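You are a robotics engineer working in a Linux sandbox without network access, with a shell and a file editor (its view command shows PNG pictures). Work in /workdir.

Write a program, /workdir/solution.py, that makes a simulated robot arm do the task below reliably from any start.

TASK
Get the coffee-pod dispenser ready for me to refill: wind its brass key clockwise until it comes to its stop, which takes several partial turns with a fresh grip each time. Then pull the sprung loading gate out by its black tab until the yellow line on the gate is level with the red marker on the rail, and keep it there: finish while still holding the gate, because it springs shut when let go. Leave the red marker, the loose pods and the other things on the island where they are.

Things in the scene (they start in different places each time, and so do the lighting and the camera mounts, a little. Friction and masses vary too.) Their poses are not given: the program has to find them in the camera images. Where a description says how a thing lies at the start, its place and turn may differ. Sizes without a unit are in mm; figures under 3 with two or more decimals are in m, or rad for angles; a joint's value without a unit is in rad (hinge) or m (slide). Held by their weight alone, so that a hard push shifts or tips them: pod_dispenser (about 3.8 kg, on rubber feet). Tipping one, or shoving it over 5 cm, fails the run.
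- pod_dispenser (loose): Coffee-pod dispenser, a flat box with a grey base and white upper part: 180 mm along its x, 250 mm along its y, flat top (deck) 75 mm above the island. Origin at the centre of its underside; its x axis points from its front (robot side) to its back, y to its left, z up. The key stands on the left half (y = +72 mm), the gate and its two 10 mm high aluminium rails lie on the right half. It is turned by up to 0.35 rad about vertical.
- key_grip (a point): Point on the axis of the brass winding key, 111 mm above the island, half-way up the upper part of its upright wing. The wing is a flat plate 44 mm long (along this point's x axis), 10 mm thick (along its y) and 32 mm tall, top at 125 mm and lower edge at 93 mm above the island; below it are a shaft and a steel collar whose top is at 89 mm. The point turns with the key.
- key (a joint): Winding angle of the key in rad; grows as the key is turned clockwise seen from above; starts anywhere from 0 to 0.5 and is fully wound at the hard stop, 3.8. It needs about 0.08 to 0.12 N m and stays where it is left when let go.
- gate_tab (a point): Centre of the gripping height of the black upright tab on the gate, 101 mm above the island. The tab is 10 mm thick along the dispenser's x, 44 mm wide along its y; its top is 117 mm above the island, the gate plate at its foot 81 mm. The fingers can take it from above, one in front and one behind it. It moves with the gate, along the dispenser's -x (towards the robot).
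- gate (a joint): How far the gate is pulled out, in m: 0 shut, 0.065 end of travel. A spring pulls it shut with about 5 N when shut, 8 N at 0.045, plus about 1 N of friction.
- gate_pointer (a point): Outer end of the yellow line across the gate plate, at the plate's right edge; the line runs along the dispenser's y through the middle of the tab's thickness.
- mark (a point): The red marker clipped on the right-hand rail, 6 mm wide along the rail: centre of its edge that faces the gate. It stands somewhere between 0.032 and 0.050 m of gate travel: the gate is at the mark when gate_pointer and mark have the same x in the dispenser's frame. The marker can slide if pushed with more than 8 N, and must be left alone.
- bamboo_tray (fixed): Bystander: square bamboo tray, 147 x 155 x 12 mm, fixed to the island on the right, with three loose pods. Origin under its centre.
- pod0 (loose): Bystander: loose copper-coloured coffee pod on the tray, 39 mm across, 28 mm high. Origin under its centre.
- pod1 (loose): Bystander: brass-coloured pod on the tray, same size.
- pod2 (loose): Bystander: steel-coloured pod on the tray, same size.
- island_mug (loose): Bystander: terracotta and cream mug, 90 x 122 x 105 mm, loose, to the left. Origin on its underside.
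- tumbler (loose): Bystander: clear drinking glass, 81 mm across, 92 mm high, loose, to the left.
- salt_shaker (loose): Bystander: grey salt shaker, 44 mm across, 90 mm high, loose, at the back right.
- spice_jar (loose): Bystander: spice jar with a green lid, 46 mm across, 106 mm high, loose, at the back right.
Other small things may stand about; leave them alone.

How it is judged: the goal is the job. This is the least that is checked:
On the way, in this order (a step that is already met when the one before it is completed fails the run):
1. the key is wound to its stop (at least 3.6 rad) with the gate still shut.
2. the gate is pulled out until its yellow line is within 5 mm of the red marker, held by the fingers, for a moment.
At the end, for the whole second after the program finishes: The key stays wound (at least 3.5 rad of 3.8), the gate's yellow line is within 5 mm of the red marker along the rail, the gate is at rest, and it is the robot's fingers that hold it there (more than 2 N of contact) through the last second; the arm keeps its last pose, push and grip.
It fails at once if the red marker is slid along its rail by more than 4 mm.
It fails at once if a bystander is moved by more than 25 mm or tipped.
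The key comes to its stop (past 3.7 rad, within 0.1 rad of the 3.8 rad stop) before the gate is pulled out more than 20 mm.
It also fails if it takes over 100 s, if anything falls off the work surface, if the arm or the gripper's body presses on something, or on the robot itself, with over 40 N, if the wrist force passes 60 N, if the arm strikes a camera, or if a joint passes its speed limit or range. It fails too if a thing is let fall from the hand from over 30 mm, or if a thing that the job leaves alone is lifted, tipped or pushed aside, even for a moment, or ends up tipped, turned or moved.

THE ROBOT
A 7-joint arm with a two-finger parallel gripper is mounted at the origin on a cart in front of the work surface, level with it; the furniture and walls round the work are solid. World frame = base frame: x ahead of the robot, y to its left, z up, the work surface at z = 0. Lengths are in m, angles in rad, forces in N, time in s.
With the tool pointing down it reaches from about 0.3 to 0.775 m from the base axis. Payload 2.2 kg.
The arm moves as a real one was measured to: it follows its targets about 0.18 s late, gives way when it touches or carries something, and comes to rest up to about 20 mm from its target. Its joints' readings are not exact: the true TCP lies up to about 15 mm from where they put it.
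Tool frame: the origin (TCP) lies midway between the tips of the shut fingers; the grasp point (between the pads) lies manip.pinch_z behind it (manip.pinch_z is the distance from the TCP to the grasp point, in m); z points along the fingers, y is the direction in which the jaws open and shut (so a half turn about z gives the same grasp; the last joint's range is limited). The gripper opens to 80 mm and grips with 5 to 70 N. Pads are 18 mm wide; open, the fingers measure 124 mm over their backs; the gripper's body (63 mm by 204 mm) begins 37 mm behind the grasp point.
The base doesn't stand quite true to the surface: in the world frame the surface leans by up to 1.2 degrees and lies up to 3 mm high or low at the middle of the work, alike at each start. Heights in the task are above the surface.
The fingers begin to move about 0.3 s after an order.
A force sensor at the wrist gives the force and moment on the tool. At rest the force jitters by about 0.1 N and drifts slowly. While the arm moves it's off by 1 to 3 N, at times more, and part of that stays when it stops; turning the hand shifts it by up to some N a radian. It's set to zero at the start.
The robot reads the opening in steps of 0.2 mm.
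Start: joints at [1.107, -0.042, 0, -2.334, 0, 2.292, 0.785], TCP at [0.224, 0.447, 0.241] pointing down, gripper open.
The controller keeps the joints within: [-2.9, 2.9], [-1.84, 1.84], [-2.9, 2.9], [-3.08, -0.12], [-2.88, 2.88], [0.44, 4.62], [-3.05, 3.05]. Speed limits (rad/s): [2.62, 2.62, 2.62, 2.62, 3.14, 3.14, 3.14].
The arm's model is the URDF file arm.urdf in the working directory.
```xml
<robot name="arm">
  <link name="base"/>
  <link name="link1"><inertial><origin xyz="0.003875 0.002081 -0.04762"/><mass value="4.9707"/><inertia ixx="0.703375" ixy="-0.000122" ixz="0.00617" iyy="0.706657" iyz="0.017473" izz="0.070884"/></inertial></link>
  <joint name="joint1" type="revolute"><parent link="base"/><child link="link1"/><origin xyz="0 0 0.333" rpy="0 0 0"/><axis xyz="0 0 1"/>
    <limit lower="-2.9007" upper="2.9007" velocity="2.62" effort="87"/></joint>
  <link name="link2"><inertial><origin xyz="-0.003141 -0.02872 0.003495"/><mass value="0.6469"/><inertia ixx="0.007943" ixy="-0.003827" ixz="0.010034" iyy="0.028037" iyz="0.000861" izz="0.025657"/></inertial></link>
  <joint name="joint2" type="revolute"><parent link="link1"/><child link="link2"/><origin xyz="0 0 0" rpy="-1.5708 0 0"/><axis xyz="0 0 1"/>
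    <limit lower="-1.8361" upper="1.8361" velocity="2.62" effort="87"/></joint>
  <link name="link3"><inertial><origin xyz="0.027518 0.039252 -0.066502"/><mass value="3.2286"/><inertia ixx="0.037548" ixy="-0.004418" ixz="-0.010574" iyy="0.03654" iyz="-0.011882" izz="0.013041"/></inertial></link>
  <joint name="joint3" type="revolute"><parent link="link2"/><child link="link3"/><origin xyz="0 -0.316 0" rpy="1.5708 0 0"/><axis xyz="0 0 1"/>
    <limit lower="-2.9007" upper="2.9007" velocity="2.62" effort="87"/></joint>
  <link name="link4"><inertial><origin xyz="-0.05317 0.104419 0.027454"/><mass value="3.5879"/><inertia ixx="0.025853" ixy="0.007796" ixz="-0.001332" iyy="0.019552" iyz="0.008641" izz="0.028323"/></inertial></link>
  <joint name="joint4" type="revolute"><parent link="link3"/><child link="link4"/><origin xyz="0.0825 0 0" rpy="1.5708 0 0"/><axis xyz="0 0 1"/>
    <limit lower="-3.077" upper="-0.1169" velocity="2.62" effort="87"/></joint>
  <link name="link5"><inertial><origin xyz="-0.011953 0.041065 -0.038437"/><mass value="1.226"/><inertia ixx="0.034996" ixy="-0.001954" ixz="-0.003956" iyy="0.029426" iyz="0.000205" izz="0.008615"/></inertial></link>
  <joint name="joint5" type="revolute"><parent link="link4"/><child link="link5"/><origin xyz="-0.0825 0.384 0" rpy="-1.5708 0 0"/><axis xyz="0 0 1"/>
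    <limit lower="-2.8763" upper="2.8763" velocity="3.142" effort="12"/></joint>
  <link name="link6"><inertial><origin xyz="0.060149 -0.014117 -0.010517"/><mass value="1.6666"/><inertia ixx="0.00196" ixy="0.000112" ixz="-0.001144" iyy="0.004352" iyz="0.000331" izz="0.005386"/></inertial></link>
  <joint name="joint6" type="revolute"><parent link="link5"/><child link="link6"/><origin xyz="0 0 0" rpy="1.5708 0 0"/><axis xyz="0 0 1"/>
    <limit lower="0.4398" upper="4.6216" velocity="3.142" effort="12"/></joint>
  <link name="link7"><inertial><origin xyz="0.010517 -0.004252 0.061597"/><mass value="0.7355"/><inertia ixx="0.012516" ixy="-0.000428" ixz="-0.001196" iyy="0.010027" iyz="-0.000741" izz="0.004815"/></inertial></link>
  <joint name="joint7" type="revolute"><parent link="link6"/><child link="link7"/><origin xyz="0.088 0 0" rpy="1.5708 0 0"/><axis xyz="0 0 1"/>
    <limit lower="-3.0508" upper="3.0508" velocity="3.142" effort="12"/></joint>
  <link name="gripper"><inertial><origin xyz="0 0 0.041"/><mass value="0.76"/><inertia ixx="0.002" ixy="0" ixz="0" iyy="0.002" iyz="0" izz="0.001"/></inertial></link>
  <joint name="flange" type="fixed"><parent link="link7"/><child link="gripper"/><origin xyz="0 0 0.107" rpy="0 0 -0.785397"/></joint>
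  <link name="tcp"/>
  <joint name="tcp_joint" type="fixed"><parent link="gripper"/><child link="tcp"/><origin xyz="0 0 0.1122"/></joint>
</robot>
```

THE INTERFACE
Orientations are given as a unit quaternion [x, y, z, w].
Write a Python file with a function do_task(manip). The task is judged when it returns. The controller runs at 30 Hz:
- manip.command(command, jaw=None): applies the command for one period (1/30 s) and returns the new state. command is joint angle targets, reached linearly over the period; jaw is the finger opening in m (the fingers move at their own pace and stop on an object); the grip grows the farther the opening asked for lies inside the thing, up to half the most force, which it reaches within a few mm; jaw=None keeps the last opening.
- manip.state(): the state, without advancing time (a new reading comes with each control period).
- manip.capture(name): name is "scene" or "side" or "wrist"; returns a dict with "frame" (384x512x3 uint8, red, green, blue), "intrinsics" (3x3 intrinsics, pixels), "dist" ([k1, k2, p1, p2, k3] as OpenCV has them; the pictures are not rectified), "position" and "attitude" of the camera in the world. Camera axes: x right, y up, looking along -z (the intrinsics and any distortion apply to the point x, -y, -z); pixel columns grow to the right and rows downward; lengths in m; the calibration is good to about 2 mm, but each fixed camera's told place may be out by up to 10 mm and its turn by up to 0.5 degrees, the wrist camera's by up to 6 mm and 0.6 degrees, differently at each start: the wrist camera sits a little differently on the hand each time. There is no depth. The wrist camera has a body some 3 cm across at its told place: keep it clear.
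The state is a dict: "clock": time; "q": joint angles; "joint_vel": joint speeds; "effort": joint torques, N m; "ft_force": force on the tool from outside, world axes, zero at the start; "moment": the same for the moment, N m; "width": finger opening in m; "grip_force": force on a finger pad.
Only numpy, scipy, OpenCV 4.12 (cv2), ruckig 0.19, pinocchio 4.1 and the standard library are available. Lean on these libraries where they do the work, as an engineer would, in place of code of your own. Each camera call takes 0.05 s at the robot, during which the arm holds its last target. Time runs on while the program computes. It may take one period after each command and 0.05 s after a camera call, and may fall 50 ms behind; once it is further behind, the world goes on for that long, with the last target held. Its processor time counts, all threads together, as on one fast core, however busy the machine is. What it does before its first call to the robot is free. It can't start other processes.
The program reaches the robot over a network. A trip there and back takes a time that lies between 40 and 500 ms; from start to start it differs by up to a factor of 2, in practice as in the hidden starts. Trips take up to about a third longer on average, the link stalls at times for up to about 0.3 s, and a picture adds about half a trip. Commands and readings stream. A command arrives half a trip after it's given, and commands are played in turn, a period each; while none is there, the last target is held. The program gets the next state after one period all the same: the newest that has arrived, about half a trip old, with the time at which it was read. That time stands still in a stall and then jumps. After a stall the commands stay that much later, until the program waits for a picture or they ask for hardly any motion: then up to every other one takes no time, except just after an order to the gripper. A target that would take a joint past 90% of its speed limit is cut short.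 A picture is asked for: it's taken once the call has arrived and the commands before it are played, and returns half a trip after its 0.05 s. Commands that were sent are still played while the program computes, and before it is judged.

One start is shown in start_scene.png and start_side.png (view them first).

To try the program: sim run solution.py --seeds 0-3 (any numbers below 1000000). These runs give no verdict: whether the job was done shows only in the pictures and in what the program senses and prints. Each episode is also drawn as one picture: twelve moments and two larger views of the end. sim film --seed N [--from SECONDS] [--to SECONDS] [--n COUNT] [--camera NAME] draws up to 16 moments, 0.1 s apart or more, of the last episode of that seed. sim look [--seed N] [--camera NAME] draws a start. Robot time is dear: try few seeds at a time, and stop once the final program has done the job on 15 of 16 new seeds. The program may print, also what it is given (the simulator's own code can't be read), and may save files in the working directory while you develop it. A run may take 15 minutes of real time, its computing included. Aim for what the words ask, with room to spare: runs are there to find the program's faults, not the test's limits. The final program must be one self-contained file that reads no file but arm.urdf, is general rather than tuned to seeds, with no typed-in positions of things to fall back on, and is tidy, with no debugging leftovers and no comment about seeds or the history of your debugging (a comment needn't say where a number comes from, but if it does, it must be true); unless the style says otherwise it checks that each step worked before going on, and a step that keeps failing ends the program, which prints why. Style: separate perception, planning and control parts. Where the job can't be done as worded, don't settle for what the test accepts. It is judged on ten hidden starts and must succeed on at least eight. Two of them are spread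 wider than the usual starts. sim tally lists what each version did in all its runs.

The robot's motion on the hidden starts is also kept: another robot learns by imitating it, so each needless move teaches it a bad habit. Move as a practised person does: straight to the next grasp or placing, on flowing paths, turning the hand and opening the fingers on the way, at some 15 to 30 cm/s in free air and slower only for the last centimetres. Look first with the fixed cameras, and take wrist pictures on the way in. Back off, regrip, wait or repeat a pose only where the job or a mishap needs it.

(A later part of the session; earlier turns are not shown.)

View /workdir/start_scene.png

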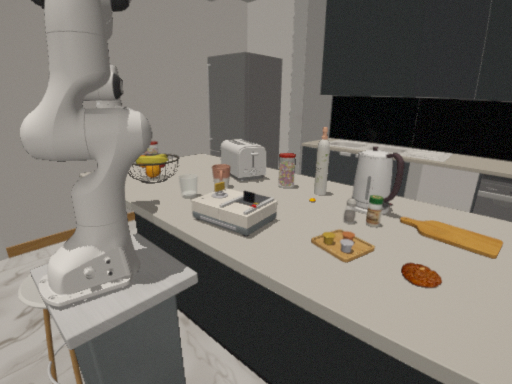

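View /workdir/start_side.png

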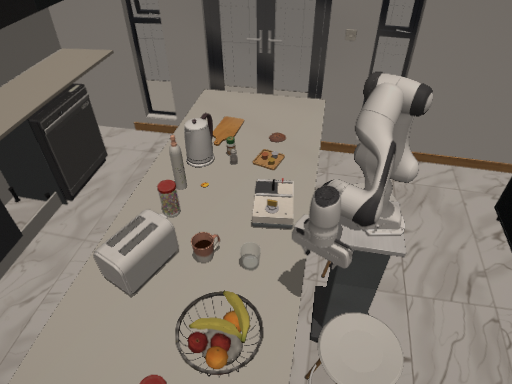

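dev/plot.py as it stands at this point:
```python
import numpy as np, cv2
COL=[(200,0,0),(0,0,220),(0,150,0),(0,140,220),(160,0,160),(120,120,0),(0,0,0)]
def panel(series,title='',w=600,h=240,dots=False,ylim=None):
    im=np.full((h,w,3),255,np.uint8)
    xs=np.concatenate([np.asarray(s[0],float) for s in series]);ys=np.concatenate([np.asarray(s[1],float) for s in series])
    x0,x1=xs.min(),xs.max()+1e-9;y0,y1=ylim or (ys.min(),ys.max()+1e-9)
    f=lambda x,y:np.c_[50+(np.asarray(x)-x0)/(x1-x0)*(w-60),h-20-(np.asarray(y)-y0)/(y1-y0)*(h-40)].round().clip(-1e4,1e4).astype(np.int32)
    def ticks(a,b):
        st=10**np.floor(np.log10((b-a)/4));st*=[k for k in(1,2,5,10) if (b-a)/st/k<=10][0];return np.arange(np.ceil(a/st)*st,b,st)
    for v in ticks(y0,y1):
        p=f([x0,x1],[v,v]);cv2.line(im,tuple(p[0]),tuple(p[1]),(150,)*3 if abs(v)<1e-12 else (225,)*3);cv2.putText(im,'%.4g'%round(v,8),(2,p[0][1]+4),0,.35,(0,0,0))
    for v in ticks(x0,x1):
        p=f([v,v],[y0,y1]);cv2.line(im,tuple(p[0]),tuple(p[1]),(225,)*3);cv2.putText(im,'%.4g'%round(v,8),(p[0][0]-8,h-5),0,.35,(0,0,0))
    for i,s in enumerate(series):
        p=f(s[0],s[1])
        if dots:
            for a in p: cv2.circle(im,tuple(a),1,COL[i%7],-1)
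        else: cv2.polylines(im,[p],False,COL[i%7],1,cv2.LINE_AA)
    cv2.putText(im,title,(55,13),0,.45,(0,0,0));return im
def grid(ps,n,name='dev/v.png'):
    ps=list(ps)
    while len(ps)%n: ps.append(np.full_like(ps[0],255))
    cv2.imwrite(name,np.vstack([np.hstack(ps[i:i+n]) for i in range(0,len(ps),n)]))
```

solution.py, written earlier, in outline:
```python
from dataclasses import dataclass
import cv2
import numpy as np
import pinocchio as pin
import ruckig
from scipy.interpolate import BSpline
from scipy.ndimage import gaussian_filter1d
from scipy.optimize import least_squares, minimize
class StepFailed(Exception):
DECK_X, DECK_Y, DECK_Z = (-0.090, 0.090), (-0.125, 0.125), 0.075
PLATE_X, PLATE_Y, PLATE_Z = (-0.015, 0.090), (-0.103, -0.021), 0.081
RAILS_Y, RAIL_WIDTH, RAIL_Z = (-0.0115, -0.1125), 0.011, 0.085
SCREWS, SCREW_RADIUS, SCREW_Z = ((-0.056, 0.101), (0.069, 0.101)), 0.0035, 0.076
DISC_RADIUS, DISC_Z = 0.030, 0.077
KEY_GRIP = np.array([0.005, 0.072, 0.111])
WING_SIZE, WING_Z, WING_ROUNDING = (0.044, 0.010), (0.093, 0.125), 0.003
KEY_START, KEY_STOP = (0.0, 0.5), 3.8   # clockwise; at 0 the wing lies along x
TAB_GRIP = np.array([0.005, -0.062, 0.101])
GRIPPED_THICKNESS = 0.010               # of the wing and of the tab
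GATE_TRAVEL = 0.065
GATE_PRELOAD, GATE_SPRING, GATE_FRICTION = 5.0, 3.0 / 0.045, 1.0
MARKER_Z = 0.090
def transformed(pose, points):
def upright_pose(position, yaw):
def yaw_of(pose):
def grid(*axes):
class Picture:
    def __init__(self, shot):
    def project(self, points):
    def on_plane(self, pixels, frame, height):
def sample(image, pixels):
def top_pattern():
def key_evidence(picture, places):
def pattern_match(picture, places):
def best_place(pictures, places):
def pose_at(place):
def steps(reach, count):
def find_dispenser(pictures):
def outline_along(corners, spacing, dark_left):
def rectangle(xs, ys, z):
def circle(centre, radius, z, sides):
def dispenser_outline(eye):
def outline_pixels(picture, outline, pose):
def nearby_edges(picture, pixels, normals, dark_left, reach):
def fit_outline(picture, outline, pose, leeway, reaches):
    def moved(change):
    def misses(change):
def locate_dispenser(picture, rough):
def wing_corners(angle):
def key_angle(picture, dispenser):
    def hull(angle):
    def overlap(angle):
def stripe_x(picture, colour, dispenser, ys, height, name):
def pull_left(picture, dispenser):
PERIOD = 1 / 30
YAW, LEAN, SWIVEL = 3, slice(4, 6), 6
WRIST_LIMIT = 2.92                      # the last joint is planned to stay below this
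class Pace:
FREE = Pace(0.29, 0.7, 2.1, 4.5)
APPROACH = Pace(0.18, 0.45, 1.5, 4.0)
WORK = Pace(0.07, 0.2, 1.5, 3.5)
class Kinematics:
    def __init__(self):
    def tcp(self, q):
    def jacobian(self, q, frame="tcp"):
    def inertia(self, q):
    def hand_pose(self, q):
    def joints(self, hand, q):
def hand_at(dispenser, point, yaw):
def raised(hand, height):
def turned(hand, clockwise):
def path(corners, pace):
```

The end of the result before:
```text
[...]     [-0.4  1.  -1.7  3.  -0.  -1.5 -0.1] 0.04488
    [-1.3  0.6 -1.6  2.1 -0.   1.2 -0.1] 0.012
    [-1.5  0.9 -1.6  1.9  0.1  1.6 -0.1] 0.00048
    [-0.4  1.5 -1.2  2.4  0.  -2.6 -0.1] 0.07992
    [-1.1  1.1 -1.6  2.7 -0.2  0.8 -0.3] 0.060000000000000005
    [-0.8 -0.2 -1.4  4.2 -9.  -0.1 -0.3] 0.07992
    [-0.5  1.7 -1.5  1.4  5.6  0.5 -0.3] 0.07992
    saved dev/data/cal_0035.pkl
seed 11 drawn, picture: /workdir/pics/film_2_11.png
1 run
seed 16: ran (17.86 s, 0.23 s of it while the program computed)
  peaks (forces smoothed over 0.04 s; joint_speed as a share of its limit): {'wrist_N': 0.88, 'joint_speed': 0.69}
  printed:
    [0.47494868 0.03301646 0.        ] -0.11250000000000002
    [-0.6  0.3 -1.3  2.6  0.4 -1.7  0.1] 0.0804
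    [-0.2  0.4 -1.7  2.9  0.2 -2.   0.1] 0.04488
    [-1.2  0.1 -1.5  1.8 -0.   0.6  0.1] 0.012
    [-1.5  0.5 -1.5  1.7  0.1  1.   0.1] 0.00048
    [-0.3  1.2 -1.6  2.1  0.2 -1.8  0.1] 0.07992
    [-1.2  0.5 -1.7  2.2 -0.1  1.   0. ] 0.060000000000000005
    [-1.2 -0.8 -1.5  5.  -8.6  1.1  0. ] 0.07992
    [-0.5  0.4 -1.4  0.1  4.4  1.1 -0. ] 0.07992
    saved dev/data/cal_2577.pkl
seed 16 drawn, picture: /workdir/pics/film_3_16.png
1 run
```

```bash
cd /workdir; cat > dev/an3.py <<'E'
import sys,pickle,glob; sys.path[:0]=['.','dev']
from solution import *
from plot import *
from scipy.signal import savgol_filter
np.set_printoptions(precision=3,suppress=True,linewidth=200)
k=Kinematics();ps=[]
for f in sorted(glob.glob('dev/data/cal_*')):
    log,caps=pickle.load(open(f,'rb'));g=lambda n:np.array([s[n] for s in log])
    t=g('clock');Q=g('q');V=g('joint_vel');E=g('effort')
    for n,c,s in caps[2:4]:
        M=k.tcp(s['q']).actInv(Picture(c).pose);print(M.translation*1000,np.degrees(pin.rpy.matrixToRpy(M.rotation)),c['intrinsics'][0],c['dist'])
    print(np.diff([0]+[s['clock'] for n,c,s in caps[:2]]))
    ok=np.r_[True,np.diff(t)>1e-6];tt=np.arange(t[0],t[-1],1/60);Vi=np.array([np.interp(tt,t[ok],V[ok,j]) for j in range(7)]).T
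    Ai=savgol_filter(Vi,9,2,deriv=1,delta=1/60,axis=0);A=np.array([np.interp(t,tt,Ai[:,j]) for j in range(7)]).T
    F=E-np.array([pin.rnea(k.model,k.data,q,v,a).copy() for q,v,a in zip(Q,V,A)])
    Jz=np.array([k.jacobian(q,'gripper')[2].copy() for q in Q])
    for j in range(7):
        m=abs(V[:,j])>.02
        if m.sum()<10: continue
        X=np.c_[np.sign(V[:,j]),V[:,j],A[:,j],np.ones(len(t))][m];x=np.linalg.lstsq(X,F[m,j],rcond=None)[0];print(j+1,m.sum(),x,np.std(X@x-F[m,j]).round(3),Jz[m,j].mean().round(2))
    ps+=[panel([(t,g('width')*1000),(t,[1000*(s['jaw'] if s['jaw'] is not None else .08) for s in log])],'width',w=900),panel([(t,V[:,j]) for j in range(7)],'vel',w=900),panel([(t,g('moment')[:,2])],'mz',w=900),panel([(t,g('ft_force')[:,j]) for j in range(3)],'F',w=900)]
grid(ps,2)
ims=[c['frame'][...,::-1] for f in sorted(glob.glob('dev/data/cal_*')) for n,c,s in pickle.load(open(f,'rb'))[1][2:]]
grid(ims,4,'dev/v2.png')
E
python3 dev/an3.py
```

View /workdir/dev/v.png

View /workdir/dev/v2.png

```text
[ 74.794  11.093 -92.833] [-20.199   0.02   90.03 ] [364.846   0.    261.631] [-0.093  0.     0.     0.     0.   ]
[ 74.826  11.109 -92.866] [-20.201   0.021  90.042] [364.846   0.    261.631] [-0.093  0.     0.     0.     0.   ]
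[0.225 0.283]
1 257 [0.814 0.588 0.234 0.099] 0.111 0.0
2 202 [ 1.083  0.828  0.492 -1.745] 0.271 -0.65
4 270 [1.014 0.073 0.058 1.496] 0.136 0.45
5 58 [ 0.81   0.089  0.098 -0.054] 0.019 0.0
6 270 [ 0.58  -0.06   0.061  0.093] 0.082 0.09
7 324 [0.523 0.044 0.045 0.   ] 0.027 -0.0
[ 74.621  10.82  -92.822] [-20.202   0.022  89.946] [364.846   0.    261.631] [-0.093  0.     0.     0.     0.   ]
[ 74.824  11.111 -92.867] [-20.201   0.021  90.043] [364.846   0.    261.631] [-0.093  0.     0.     0.     0.   ]
[0.233 0.325]
1 238 [0.776 0.476 0.225 0.069] 0.061 0.0
2 257 [ 1.065  0.716  0.295 -1.167] 0.092 -0.48
4 231 [0.978 0.396 0.089 1.362] 0.084 0.41
5 58 [ 0.824  0.109  0.097 -0.059] 0.038 0.0
6 263 [0.562 0.11  0.064 0.086] 0.089 0.09
7 301 [ 0.532  0.026  0.046 -0.006] 0.046 0.0
```

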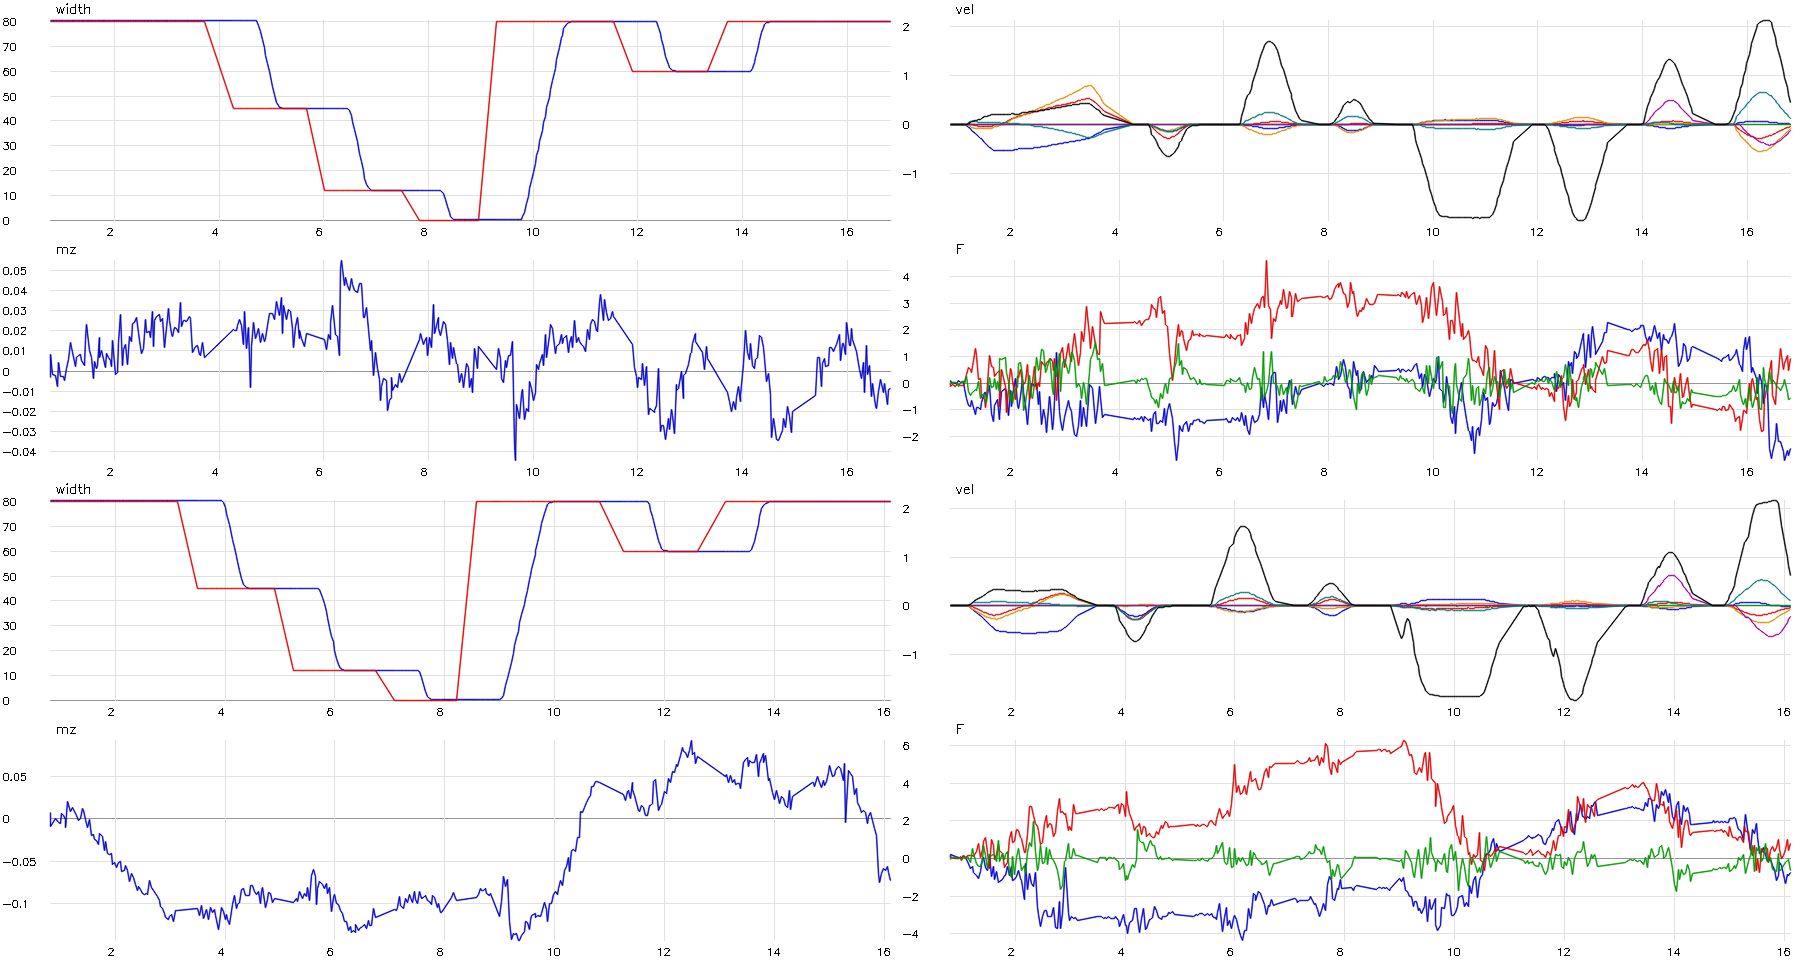

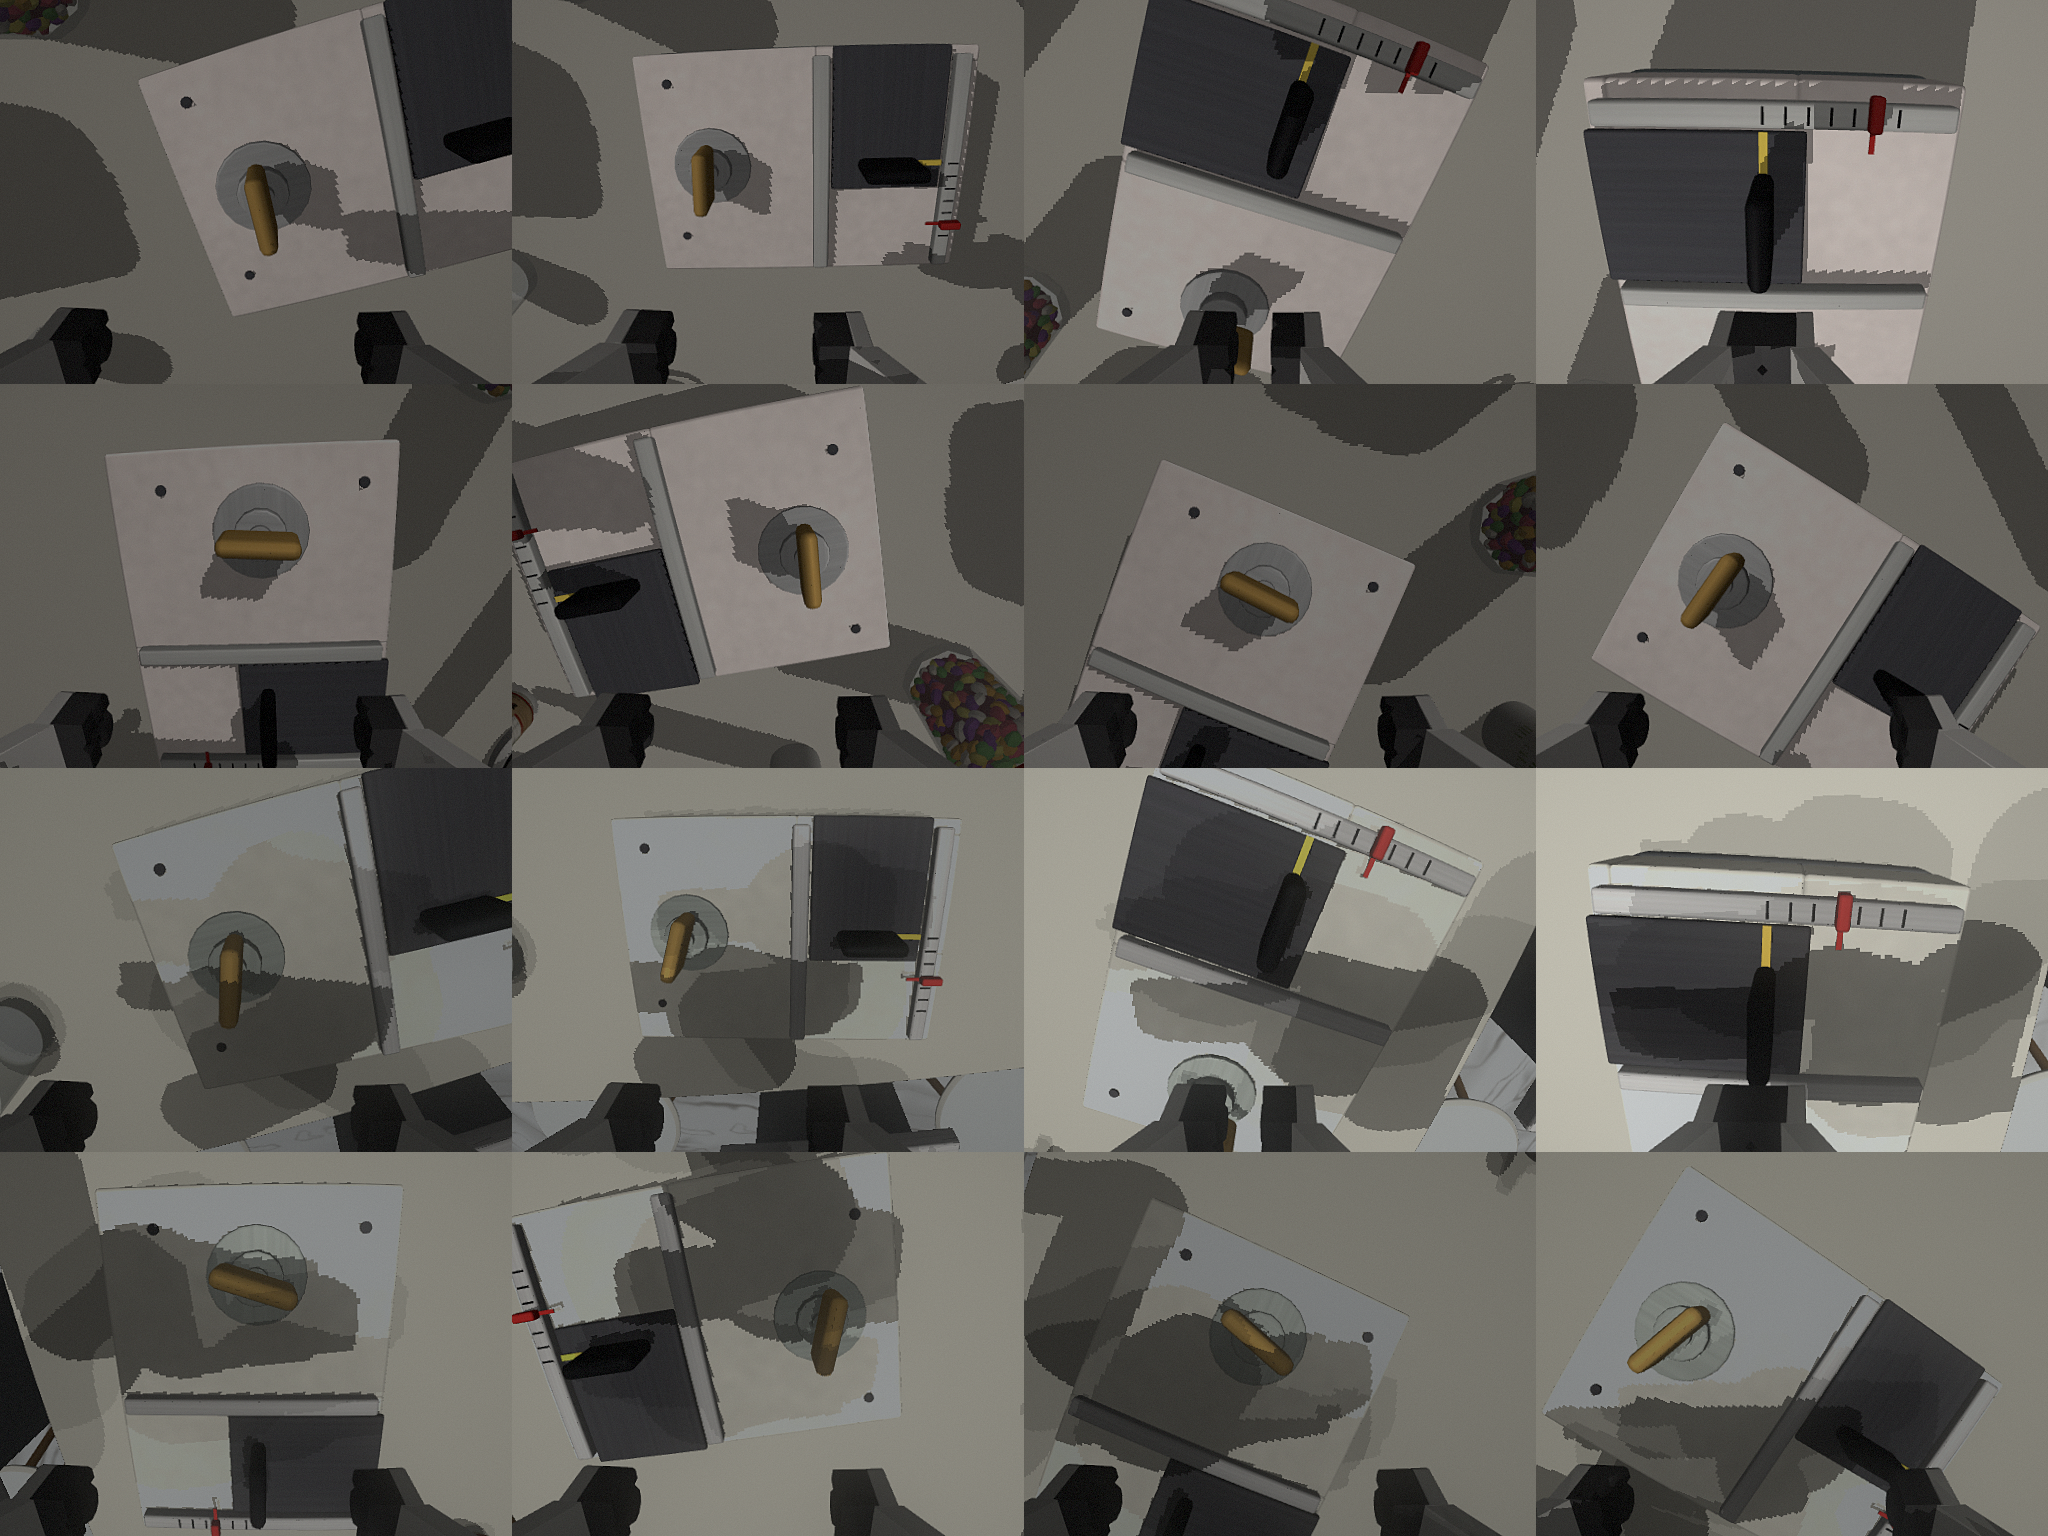

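```bash
cd /workdir; cat > dev/bundle.py <<'E'
import sys,pickle,glob,copy; sys.path[:0]=['.','dev']
import solution as S
from solution import *
from plot import grid as pgrid
np.set_printoptions(precision=2,suppress=True,linewidth=200)
k=Kinematics()
runs=[pickle.load(open(f,'rb'))[1] for f in sorted(glob.glob('dev/data/cal_*'))+['dev/data/probe0.pkl']]
MOUNT=k.tcp(runs[0][3][2]['q']).actInv(Picture(runs[0][3][1]).pose)
names='hx hy px0 px1 py0 py1 s1x s1y s2x s2y kx ky R sr deckz discz'.split()
g0=np.array([90,125,-15,90,-103,-21,-56,101,69,101,5,72,30,3.5,75,77.])
def outl(g,eye,ref=None):
    g=g/1000;hx,hy,px0,px1,py0,py1,s1x,s1y,s2x,s2y,kx,ky,R,sr,dz,cz=g
    def al(c,n,sg):
        return np.array([np.r_[a+(b-a)*(i+.5)/n,(b-a)/np.linalg.norm(b-a),sg] for a,b in zip(c,c[1:]) for i in range(n)])
    p=np.vstack([al(rectangle((px0,px1),(py0,py1),.081),18,1),al(circle((kx,ky),R,cz,48),1,0),al(circle((s1x,s1y),sr,.076,12),1,1),al(circle((s2x,s2y),sr,.076,12),1,1)])
    side=np.cross(eye-p[:,:3],p[:,3:6])[:,2]>0 if ref is None else ref
    p[side,2]=.0755
    return np.vstack([p,al(rectangle((-hx,hx),(-hy,hy),dz),36,0)]),side
def se(x): return pin.SE3(pin.exp3(np.array(x[3:6])),np.array(x[:3]))
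views=[];D0=[]
for r,caps in enumerate(runs):
    d=find_dispenser([Picture(c) for n,c,s in caps[:2]]);w=[(Picture(c),s) for n,c,s in caps if n=='wrist']
    if r==2:w=w[1:]
    D0.append(locate_dispenser(w[1][0],d));print(d.translation*1e3,D0[-1].translation*1e3,pin.log3(D0[-1].rotation))
    for p,s in w: views.append([r,p,p.pose.copy(),s])
NG=len(g0);x=np.zeros(NG+12*3+6*len(views))
sig=np.r_[[5]*14,1,1,np.tile([.02]*3+[.03]*3+[.005]*3+[.008]*3,3),np.tile([.0007]*3+[.002]*3,len(views))]
def rel(x,i):
    x=x*sig;r,p,T,s=views[i];o=NG+12*r
    return (T*se(x[o+6:o+12])*se(x[NG+36+6*i:][:6])).actInv(D0[r]*se(x[o:o+6]))
for v in views: v[1].pose=pin.SE3.Identity()
for reach in (16,12,9,6,4,3,2,2):
    obs=[]
    for i,(r,p,T,s) in enumerate(views):
        P=rel(x,i);o,side=outl(g0+(x*sig)[:NG],P.inverse().translation);px,n=outline_pixels(p,o,P);e,w=nearby_edges(p,px,n,o[:,6],reach);obs.append((side,n,e,w*(px[:,1]<305)))
    def res(x):
        out=[x];g=g0+(x*sig)[:NG];cache={}
        base=outl(g,None,np.zeros(len(obs[0][0]),bool))[0]
        for i,(side,n,e,w) in enumerate(obs):
            o=base[:,:3].copy();o[:len(side)][side,2]=.0755
            out.append(((views[i][1].project(transformed(rel(x,i),o))-e)*n).sum(1)*w)
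        return np.concatenate(out)
    x=least_squares(res,x,loss='cauchy',f_scale=max(reach/4,.6),max_nfev=6).x
g=g0+(x*sig)[:NG];print(dict(zip(names,g.round(1).tolist())))
HE=[]
for r in range(3):
    o=NG+12*r;y=x*sig;D=D0[r]*se(y[o:o+6]);M=MOUNT*se(y[o+6:o+12]);HE.append(M)
    print('disp',D.translation*1e3,np.degrees(pin.log3(D.rotation)),'mount',M.translation*1e3,np.degrees(y[o+9:o+12]))
ims=[]
for i,(r,p,T,s) in enumerate(views):
    P=rel(x,i);im=np.clip((np.exp(p.colour)-12)*1.5,0,255).astype('u1')[...,::-1].copy()
    for a in outline_pixels(p,outl(g,P.inverse().translation)[0],P)[0].round().astype(int): cv2.circle(im,tuple(a),0,(0,0,255),-1)
    ims.append(im)
pgrid(ims,4)
pickle.dump((g,[m.homogeneous for m in HE],[rel(x,i).homogeneous for i in range(len(views))],MOUNT.homogeneous),open('dev/data/bundle.pkl','wb'))
E
time python3 dev/bundle.py
```

View /workdir/dev/v.png

```text
[675.98  -1.17   0.  ] [672.11 -18.93   1.06] [-0.05 -0.02 -0.33]
[474.95  33.02   0.  ] [476.92  33.11   4.91] [-0.03 -0.02 -0.1 ]
[555.12 -18.59   0.  ] [569.47 -16.4    2.06] [-0.02 -0.    0.32]
{'hx': 89.5, 'hy': 124.8, 'px0': -14.7, 'px1': 89.3, 'py0': -101.5, 'py1': -19.8, 's1x': -55.5, 's1y': 100.7, 's2x': 68.5, 's2y': 100.7, 'kx': 5.0, 'ky': 72.6, 'R': 30.3, 'sr': 3.4, 'deckz': 72.6, 'discz': 76.8}
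disp [679.1  -16.45   4.75] [ -1.69  -1.79 -19.26] mount [ 78.8   11.8  -94.23] [ 0.51 -0.7   0.01]
disp [480.15  33.75   6.88] [-1.1  -0.9  -6.29] mount [ 77.14  12.56 -92.22] [ 0.4  -0.18  0.13]
disp [573.47 -23.38   5.84] [-1.54 -0.81 18.18] mount [ 77.11  14.81 -92.31] [0.15 0.21 0.04]

real	0m36.666s
user	1m8.158s
sys	0m0.314s
```

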